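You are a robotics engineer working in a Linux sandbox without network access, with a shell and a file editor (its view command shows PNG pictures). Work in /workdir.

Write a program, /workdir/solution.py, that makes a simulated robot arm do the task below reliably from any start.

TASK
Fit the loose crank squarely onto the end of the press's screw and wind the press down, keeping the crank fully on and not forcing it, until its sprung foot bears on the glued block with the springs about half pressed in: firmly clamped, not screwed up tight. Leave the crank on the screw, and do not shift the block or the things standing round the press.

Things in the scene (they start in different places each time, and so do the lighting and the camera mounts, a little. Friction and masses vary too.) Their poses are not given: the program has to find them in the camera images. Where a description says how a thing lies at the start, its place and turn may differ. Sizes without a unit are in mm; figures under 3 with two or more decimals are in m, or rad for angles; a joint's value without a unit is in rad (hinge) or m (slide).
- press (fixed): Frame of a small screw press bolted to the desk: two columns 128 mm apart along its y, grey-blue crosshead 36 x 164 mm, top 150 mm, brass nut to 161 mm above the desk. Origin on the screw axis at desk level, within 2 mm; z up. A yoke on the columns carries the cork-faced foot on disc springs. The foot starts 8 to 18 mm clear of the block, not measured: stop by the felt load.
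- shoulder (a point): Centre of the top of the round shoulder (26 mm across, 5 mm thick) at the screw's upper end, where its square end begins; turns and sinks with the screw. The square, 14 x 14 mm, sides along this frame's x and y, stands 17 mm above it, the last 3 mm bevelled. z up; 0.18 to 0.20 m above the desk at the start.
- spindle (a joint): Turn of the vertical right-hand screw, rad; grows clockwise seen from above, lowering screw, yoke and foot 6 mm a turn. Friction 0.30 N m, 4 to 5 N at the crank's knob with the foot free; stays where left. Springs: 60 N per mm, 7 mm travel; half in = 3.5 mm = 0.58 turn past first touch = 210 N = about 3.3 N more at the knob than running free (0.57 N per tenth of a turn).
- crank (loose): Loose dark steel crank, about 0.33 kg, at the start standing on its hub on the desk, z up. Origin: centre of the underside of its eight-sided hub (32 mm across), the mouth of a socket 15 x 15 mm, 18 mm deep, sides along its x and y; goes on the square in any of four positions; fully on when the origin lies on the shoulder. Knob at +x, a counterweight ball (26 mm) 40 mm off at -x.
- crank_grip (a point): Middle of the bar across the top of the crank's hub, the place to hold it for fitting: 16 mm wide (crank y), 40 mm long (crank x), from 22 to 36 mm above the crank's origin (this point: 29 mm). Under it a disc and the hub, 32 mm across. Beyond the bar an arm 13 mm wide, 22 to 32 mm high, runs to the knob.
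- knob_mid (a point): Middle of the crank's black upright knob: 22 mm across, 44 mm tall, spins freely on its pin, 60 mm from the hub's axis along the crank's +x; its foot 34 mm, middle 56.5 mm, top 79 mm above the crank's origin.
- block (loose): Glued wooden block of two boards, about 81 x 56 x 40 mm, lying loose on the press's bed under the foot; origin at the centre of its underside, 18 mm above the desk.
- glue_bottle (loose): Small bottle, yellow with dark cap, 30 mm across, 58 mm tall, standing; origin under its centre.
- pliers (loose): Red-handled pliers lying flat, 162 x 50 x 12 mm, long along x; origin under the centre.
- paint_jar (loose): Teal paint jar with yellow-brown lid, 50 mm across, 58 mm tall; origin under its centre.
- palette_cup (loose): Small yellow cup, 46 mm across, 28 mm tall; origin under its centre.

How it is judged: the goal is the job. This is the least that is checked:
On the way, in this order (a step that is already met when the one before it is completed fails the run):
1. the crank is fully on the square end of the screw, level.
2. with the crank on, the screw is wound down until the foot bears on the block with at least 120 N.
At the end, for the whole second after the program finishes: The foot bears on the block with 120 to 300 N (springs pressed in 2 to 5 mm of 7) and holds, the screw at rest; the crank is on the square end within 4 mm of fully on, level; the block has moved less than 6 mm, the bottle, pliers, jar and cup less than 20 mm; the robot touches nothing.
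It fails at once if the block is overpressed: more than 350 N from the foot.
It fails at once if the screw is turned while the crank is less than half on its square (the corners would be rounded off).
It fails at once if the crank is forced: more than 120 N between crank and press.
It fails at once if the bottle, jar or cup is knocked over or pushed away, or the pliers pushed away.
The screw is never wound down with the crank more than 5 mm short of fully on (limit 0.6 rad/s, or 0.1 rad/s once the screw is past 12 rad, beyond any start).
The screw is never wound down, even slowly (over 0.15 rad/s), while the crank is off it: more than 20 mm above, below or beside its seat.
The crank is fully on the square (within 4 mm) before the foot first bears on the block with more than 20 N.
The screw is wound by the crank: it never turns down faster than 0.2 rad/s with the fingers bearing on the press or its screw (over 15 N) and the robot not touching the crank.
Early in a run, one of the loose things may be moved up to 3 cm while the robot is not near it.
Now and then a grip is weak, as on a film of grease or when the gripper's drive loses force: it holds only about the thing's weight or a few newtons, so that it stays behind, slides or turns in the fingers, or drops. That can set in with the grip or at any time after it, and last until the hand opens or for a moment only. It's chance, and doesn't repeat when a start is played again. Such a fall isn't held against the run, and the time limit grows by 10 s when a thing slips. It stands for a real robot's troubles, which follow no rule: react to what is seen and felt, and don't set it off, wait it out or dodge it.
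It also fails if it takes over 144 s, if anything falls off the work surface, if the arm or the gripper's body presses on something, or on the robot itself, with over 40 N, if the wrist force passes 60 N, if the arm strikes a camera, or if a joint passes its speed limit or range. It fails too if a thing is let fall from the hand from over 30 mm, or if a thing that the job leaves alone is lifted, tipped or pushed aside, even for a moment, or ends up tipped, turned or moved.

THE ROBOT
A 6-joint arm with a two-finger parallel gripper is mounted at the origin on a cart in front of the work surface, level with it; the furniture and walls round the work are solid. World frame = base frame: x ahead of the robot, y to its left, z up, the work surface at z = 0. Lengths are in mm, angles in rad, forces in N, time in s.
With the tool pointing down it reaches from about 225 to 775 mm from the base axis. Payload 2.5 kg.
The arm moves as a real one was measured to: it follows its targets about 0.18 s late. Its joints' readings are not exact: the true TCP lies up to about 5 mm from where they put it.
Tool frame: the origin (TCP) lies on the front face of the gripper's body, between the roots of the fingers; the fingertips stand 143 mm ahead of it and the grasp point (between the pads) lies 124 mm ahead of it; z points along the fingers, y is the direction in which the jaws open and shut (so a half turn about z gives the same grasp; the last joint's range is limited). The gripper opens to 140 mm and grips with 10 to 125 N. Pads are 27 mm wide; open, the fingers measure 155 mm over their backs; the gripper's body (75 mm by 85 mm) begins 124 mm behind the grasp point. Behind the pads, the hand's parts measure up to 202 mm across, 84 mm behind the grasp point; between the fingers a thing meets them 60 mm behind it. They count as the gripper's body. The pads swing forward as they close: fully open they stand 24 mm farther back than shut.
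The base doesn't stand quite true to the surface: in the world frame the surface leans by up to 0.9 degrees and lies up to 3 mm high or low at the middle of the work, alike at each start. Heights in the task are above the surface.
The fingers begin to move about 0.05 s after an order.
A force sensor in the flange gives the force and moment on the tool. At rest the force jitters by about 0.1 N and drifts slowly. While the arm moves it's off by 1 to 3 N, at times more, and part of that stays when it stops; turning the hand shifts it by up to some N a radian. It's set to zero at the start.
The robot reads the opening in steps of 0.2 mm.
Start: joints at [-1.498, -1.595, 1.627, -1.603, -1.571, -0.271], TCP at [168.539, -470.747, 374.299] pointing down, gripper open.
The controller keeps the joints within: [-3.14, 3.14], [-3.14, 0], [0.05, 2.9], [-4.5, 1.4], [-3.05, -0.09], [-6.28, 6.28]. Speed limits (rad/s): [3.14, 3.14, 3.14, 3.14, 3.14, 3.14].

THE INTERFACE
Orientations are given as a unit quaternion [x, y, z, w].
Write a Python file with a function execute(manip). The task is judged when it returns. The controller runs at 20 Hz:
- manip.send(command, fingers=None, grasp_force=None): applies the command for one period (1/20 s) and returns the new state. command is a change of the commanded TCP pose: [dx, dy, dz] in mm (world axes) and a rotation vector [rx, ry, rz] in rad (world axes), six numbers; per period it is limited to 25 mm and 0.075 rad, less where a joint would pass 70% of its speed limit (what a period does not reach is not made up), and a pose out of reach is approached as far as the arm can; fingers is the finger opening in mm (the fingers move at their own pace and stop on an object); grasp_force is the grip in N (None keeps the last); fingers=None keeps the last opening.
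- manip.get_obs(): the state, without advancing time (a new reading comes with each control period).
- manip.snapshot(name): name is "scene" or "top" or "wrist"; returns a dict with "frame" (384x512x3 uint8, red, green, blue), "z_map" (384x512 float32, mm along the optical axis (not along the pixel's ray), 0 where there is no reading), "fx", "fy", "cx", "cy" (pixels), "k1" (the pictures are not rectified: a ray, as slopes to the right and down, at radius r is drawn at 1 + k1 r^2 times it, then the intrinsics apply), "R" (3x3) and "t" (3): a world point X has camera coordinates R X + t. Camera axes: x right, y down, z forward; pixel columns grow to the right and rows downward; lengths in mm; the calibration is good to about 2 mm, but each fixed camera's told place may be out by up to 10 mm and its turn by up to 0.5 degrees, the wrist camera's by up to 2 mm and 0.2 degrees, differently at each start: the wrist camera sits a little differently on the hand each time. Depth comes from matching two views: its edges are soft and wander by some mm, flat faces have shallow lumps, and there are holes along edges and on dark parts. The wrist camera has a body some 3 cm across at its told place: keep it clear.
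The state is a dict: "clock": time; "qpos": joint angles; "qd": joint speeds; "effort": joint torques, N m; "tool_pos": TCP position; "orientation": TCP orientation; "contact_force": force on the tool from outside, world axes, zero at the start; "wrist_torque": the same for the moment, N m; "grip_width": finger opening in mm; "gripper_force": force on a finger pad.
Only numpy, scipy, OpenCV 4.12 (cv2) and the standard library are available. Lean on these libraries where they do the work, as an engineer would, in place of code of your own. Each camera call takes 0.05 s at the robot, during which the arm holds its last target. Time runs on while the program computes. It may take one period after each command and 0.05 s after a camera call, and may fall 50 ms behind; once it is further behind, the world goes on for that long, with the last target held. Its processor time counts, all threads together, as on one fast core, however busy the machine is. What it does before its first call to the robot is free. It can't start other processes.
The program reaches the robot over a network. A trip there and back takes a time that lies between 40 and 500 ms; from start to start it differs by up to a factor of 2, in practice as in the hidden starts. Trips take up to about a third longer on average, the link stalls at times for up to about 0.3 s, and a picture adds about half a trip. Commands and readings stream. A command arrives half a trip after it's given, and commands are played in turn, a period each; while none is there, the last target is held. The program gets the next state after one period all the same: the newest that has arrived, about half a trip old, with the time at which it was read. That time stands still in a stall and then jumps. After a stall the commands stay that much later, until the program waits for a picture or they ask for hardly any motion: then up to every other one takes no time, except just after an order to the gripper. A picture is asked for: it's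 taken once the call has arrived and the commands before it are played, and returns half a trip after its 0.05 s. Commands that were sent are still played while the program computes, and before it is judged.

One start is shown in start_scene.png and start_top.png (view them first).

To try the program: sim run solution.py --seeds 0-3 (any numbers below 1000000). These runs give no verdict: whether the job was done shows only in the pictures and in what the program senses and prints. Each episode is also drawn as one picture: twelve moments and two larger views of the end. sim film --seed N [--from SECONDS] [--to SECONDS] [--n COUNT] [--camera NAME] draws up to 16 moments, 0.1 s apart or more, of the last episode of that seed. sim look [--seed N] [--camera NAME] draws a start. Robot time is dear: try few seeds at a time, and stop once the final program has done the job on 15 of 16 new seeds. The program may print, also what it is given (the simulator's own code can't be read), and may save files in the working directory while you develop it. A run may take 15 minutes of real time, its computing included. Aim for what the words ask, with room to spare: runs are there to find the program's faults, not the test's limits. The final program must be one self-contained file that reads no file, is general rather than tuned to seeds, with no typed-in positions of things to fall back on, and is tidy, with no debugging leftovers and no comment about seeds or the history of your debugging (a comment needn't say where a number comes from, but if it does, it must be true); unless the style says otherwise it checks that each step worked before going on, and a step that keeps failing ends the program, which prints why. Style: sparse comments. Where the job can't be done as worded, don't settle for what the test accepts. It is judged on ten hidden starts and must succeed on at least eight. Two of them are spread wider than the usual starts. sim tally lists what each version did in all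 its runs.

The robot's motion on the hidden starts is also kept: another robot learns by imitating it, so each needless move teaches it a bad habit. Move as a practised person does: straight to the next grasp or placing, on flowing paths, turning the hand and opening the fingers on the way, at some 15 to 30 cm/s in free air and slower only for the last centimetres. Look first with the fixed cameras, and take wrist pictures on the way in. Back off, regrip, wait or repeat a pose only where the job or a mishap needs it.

View /workdir/start_scene.png

View /workdir/start_top.png

```bash
cd /workdir; ls -la; sim --help; sim run --help; sim film --help; sim look --help; nproc; python3 -V; python3 -c "import matplotlib; print(matplotlib.__version__)"
```

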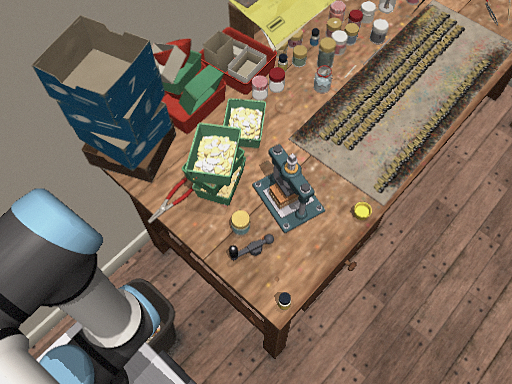

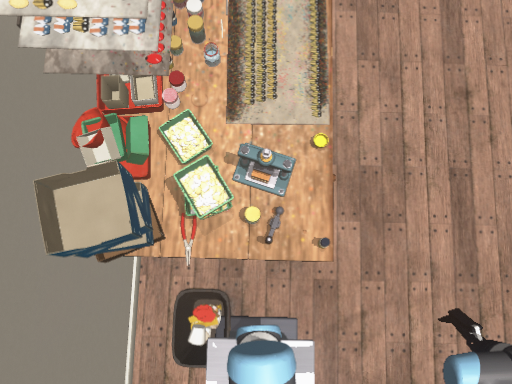

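```text
total 696
drwxr-xr-x  3 agent agent   4096 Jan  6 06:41 .
drwxr-xr-x 23 root  root    4096 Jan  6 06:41 ..
drwxr-xr-x  2 agent agent   4096 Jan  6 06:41 pics
-rw-r--r--  1 agent agent 400233 Jan  1  1970 start_scene.png
-rw-r--r--  1 agent agent 298333 Jan  1  1970 start_top.png
usage: sim [-h] {run,look,film,tally} ...

positional arguments:
  {run,look,film,tally}

options:
  -h, --help            show this help message and exit
usage: sim run [-h] [--seeds SEEDS] [--film] program

positional arguments:
  program

options:
  -h, --help     show this help message and exit
  --seeds SEEDS
  --film
usage: sim film [-h] [--seed SEED] [--from START] [--to STOP] [--n N]
                [--camera CAMERA]

options:
  -h, --help       show this help message and exit
  --seed SEED
  --from START
  --to STOP
  --n N
  --camera CAMERA
usage: sim look [-h] [--seed SEED] [--camera CAMERA]

options:
  -h, --help       show this help message and exit
  --seed SEED
  --camera CAMERA
4
Python 3.13.15
Traceback (most recent call last):
  File "<string>", line 1, in <module>
    import matplotlib; print(matplotlib.__version__)
    ^^^^^^^^^^^^^^^^^
ModuleNotFoundError: No module named 'matplotlib'
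```

```bash
cd /workdir; mkdir -p data; cat > grab.py <<'E'
import numpy as np, pickle, time, os
def execute(manip):
    o=manip.get_obs(); print(o)
    d={'obs':o}
    for n in ('top','scene','wrist'):
        d[n]=manip.snapshot(n); print(n,manip.get_obs()['clock'],{k:v for k,v in d[n].items() if k not in('frame','z_map')})
    i=0
    while os.path.exists(f'data/g{i}.pkl'): i+=1
    pickle.dump(d,open(f'data/g{i}.pkl','wb'))
    print('saved',i)
E
sim run grab.py --seeds 0-1; for s in 2 3 4 5; do sim look --seed $s; done; ls pics data; python3 -c "import cv2,scipy,numpy;print(cv2.__version__,scipy.__version__,numpy.__version__)"
```

```text
seed 0: ran (3.21 s)
  peaks (forces smoothed over 0.04 s; joint_speed as a share of its limit): {'wrist_N': 0.02, 'joint_speed': 0.0}
  printed:
    {'clock': 0.0, 'qpos': array([-1.498308, -1.5945  ,  1.6272  , -1.6035  , -1.5708  , -0.271308]), 'qd': array([ 0.00125885, -0.000572  , -0.00352327, -0.00078635, -0.00244324,
           -0.00012658]), 'effort': array([-5.80634061e-02, -2.24113856e+01, -2.37109181e+01, -2.64156108e+00,
           -2.62473604e-03,  1.66559070e-03]), 'tool_pos': array([ 168.53572668, -470.74812601,  374.2988611 ]), 'orientation': array([ 8.17637965e-01, -5.75732713e-01, -2.57776902e-07,  2.58452490e-06]), 'contact_force': array([0., 0., 0.]), 'wrist_torque': array([-7.26845159e-05, -1.02269436e-03,  6.18638454e-04]), 'gripper_force': 0.0, 'grip_width': 139.95}
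    top 0.4333 {'fx': 464.50373989942904, 'fy': 464.50373989942904, 'cx': 256.19494585423536, 'cy': 196.31861184271253, 'k1': -0.02260548995340679, 'R': array([[-0.00748811, -0.99996089, -0.00470561],
           [-0.98022894,  0.00827066, -0.19769376],
           [ 0.19772494,  0.00313222, -0.98025254]]), 't': array([  58.67455473,  595.09607989, 1331.8304656 ])}
    scene 1.0833 {'fx': 480.99106293202124, 'fy': 480.99106293202124, 'cx': 257.56724704774615, 'cy': 188.9616526067724, 'k1': -0.06413654996495015, 'R': array([[ 0.69394087, -0.71952299, -0.02706906],
           [-0.63138128, -0.59000042, -0.50324665],
           [ 0.34612678,  0.36631432, -0.86371875]]), 't': array([-358.46231441,  428.24176698, 1074.23672984])}
    wrist 1.725 {'fx': 387.0288406973371, 'fy': 387.0288406973371, 'cx': 257.52859383111115, 'cy': 185.26374684005106, 'k1': -0.11767222855856276, 'R': array([[-9.41832550e-01, -3.36082502e-01,  2.19667351e-05],
           [-3.28460035e-01,  9.20485301e-01,  2.11709273e-01],
           [-7.11720022e-02,  1.99387469e-01, -9.77332688e-01]]), 't': array([ -5.93956482, 462.90485979, 564.45048817])}
    saved 0
seed 1: ran (3.34 s)
  peaks (forces smoothed over 0.04 s; joint_speed as a share of its limit): {'wrist_N': 0.02, 'joint_speed': 0.0}
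  printed:
    {'clock': 0.0, 'qpos': array([-1.498296, -1.5945  ,  1.6272  , -1.6035  , -1.5708  , -0.271296]), 'qd': array([-0.00072683,  0.00082776, -0.00309976,  0.00028921,  0.00308227,
            0.00237888]), 'effort': array([-5.71335257e-02, -2.24170085e+01, -2.37087958e+01, -2.64092427e+00,
            2.11372748e-03,  3.94354334e-03]), 'tool_pos': array([ 168.54137564, -470.74610355,  374.2988611 ]), 'orientation': array([ 8.17637965e-01, -5.75732713e-01, -2.57745887e-07,  2.58452799e-06]), 'contact_force': array([0., 0., 0.]), 'wrist_torque': array([0.01185361, 0.00790195, 0.00446657]), 'gripper_force': 0.0, 'grip_width': 139.95}
    top 0.45 {'fx': 464.50373989942904, 'fy': 464.50373989942904, 'cx': 256.19494585423536, 'cy': 196.31861184271253, 'k1': -0.02260548995340679, 'R': array([[-0.01888237, -0.99981107, -0.00461237],
           [-0.98456293,  0.01939688, -0.17395285],
           [ 0.17400945,  0.00125653, -0.98474318]]), 't': array([  52.91453802,  555.8732143 , 1339.24551556])}
    scene 1.175 {'fx': 480.99106293202124, 'fy': 480.99106293202124, 'cx': 257.56724704774615, 'cy': 188.9616526067724, 'k1': -0.06413654996495015, 'R': array([[ 0.70169034, -0.71243265, -0.00838922],
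           [-0.61292415, -0.59759533, -0.5169176 ],
           [ 0.36325562,  0.36785804, -0.85599405]]), 't': array([-376.58733826,  460.09033767, 1048.94483928])}
    wrist 1.85 {'fx': 387.0288406973371, 'fy': 387.0288406973371, 'cx': 257.52859383111115, 'cy': 185.26374684005106, 'k1': -0.11767222855856276, 'R': array([[-9.41832610e-01, -3.36082331e-01,  2.19843793e-05],
           [-3.28459870e-01,  9.20485375e-01,  2.11709205e-01],
           [-7.11719597e-02,  1.99387413e-01, -9.77332703e-01]]), 't': array([ -5.93658404, 462.90578344, 564.44830778])}
    saved 1
2 run
picture: /workdir/pics/look_1.png
picture: /workdir/pics/look_2.png
picture: /workdir/pics/look_3.png
picture: /workdir/pics/look_4.png
data:
g0.pkl
g1.pkl

pics:
look_1.png
look_2.png
look_3.png
look_4.png
4.12.0 1.16.1 2.3.5
```

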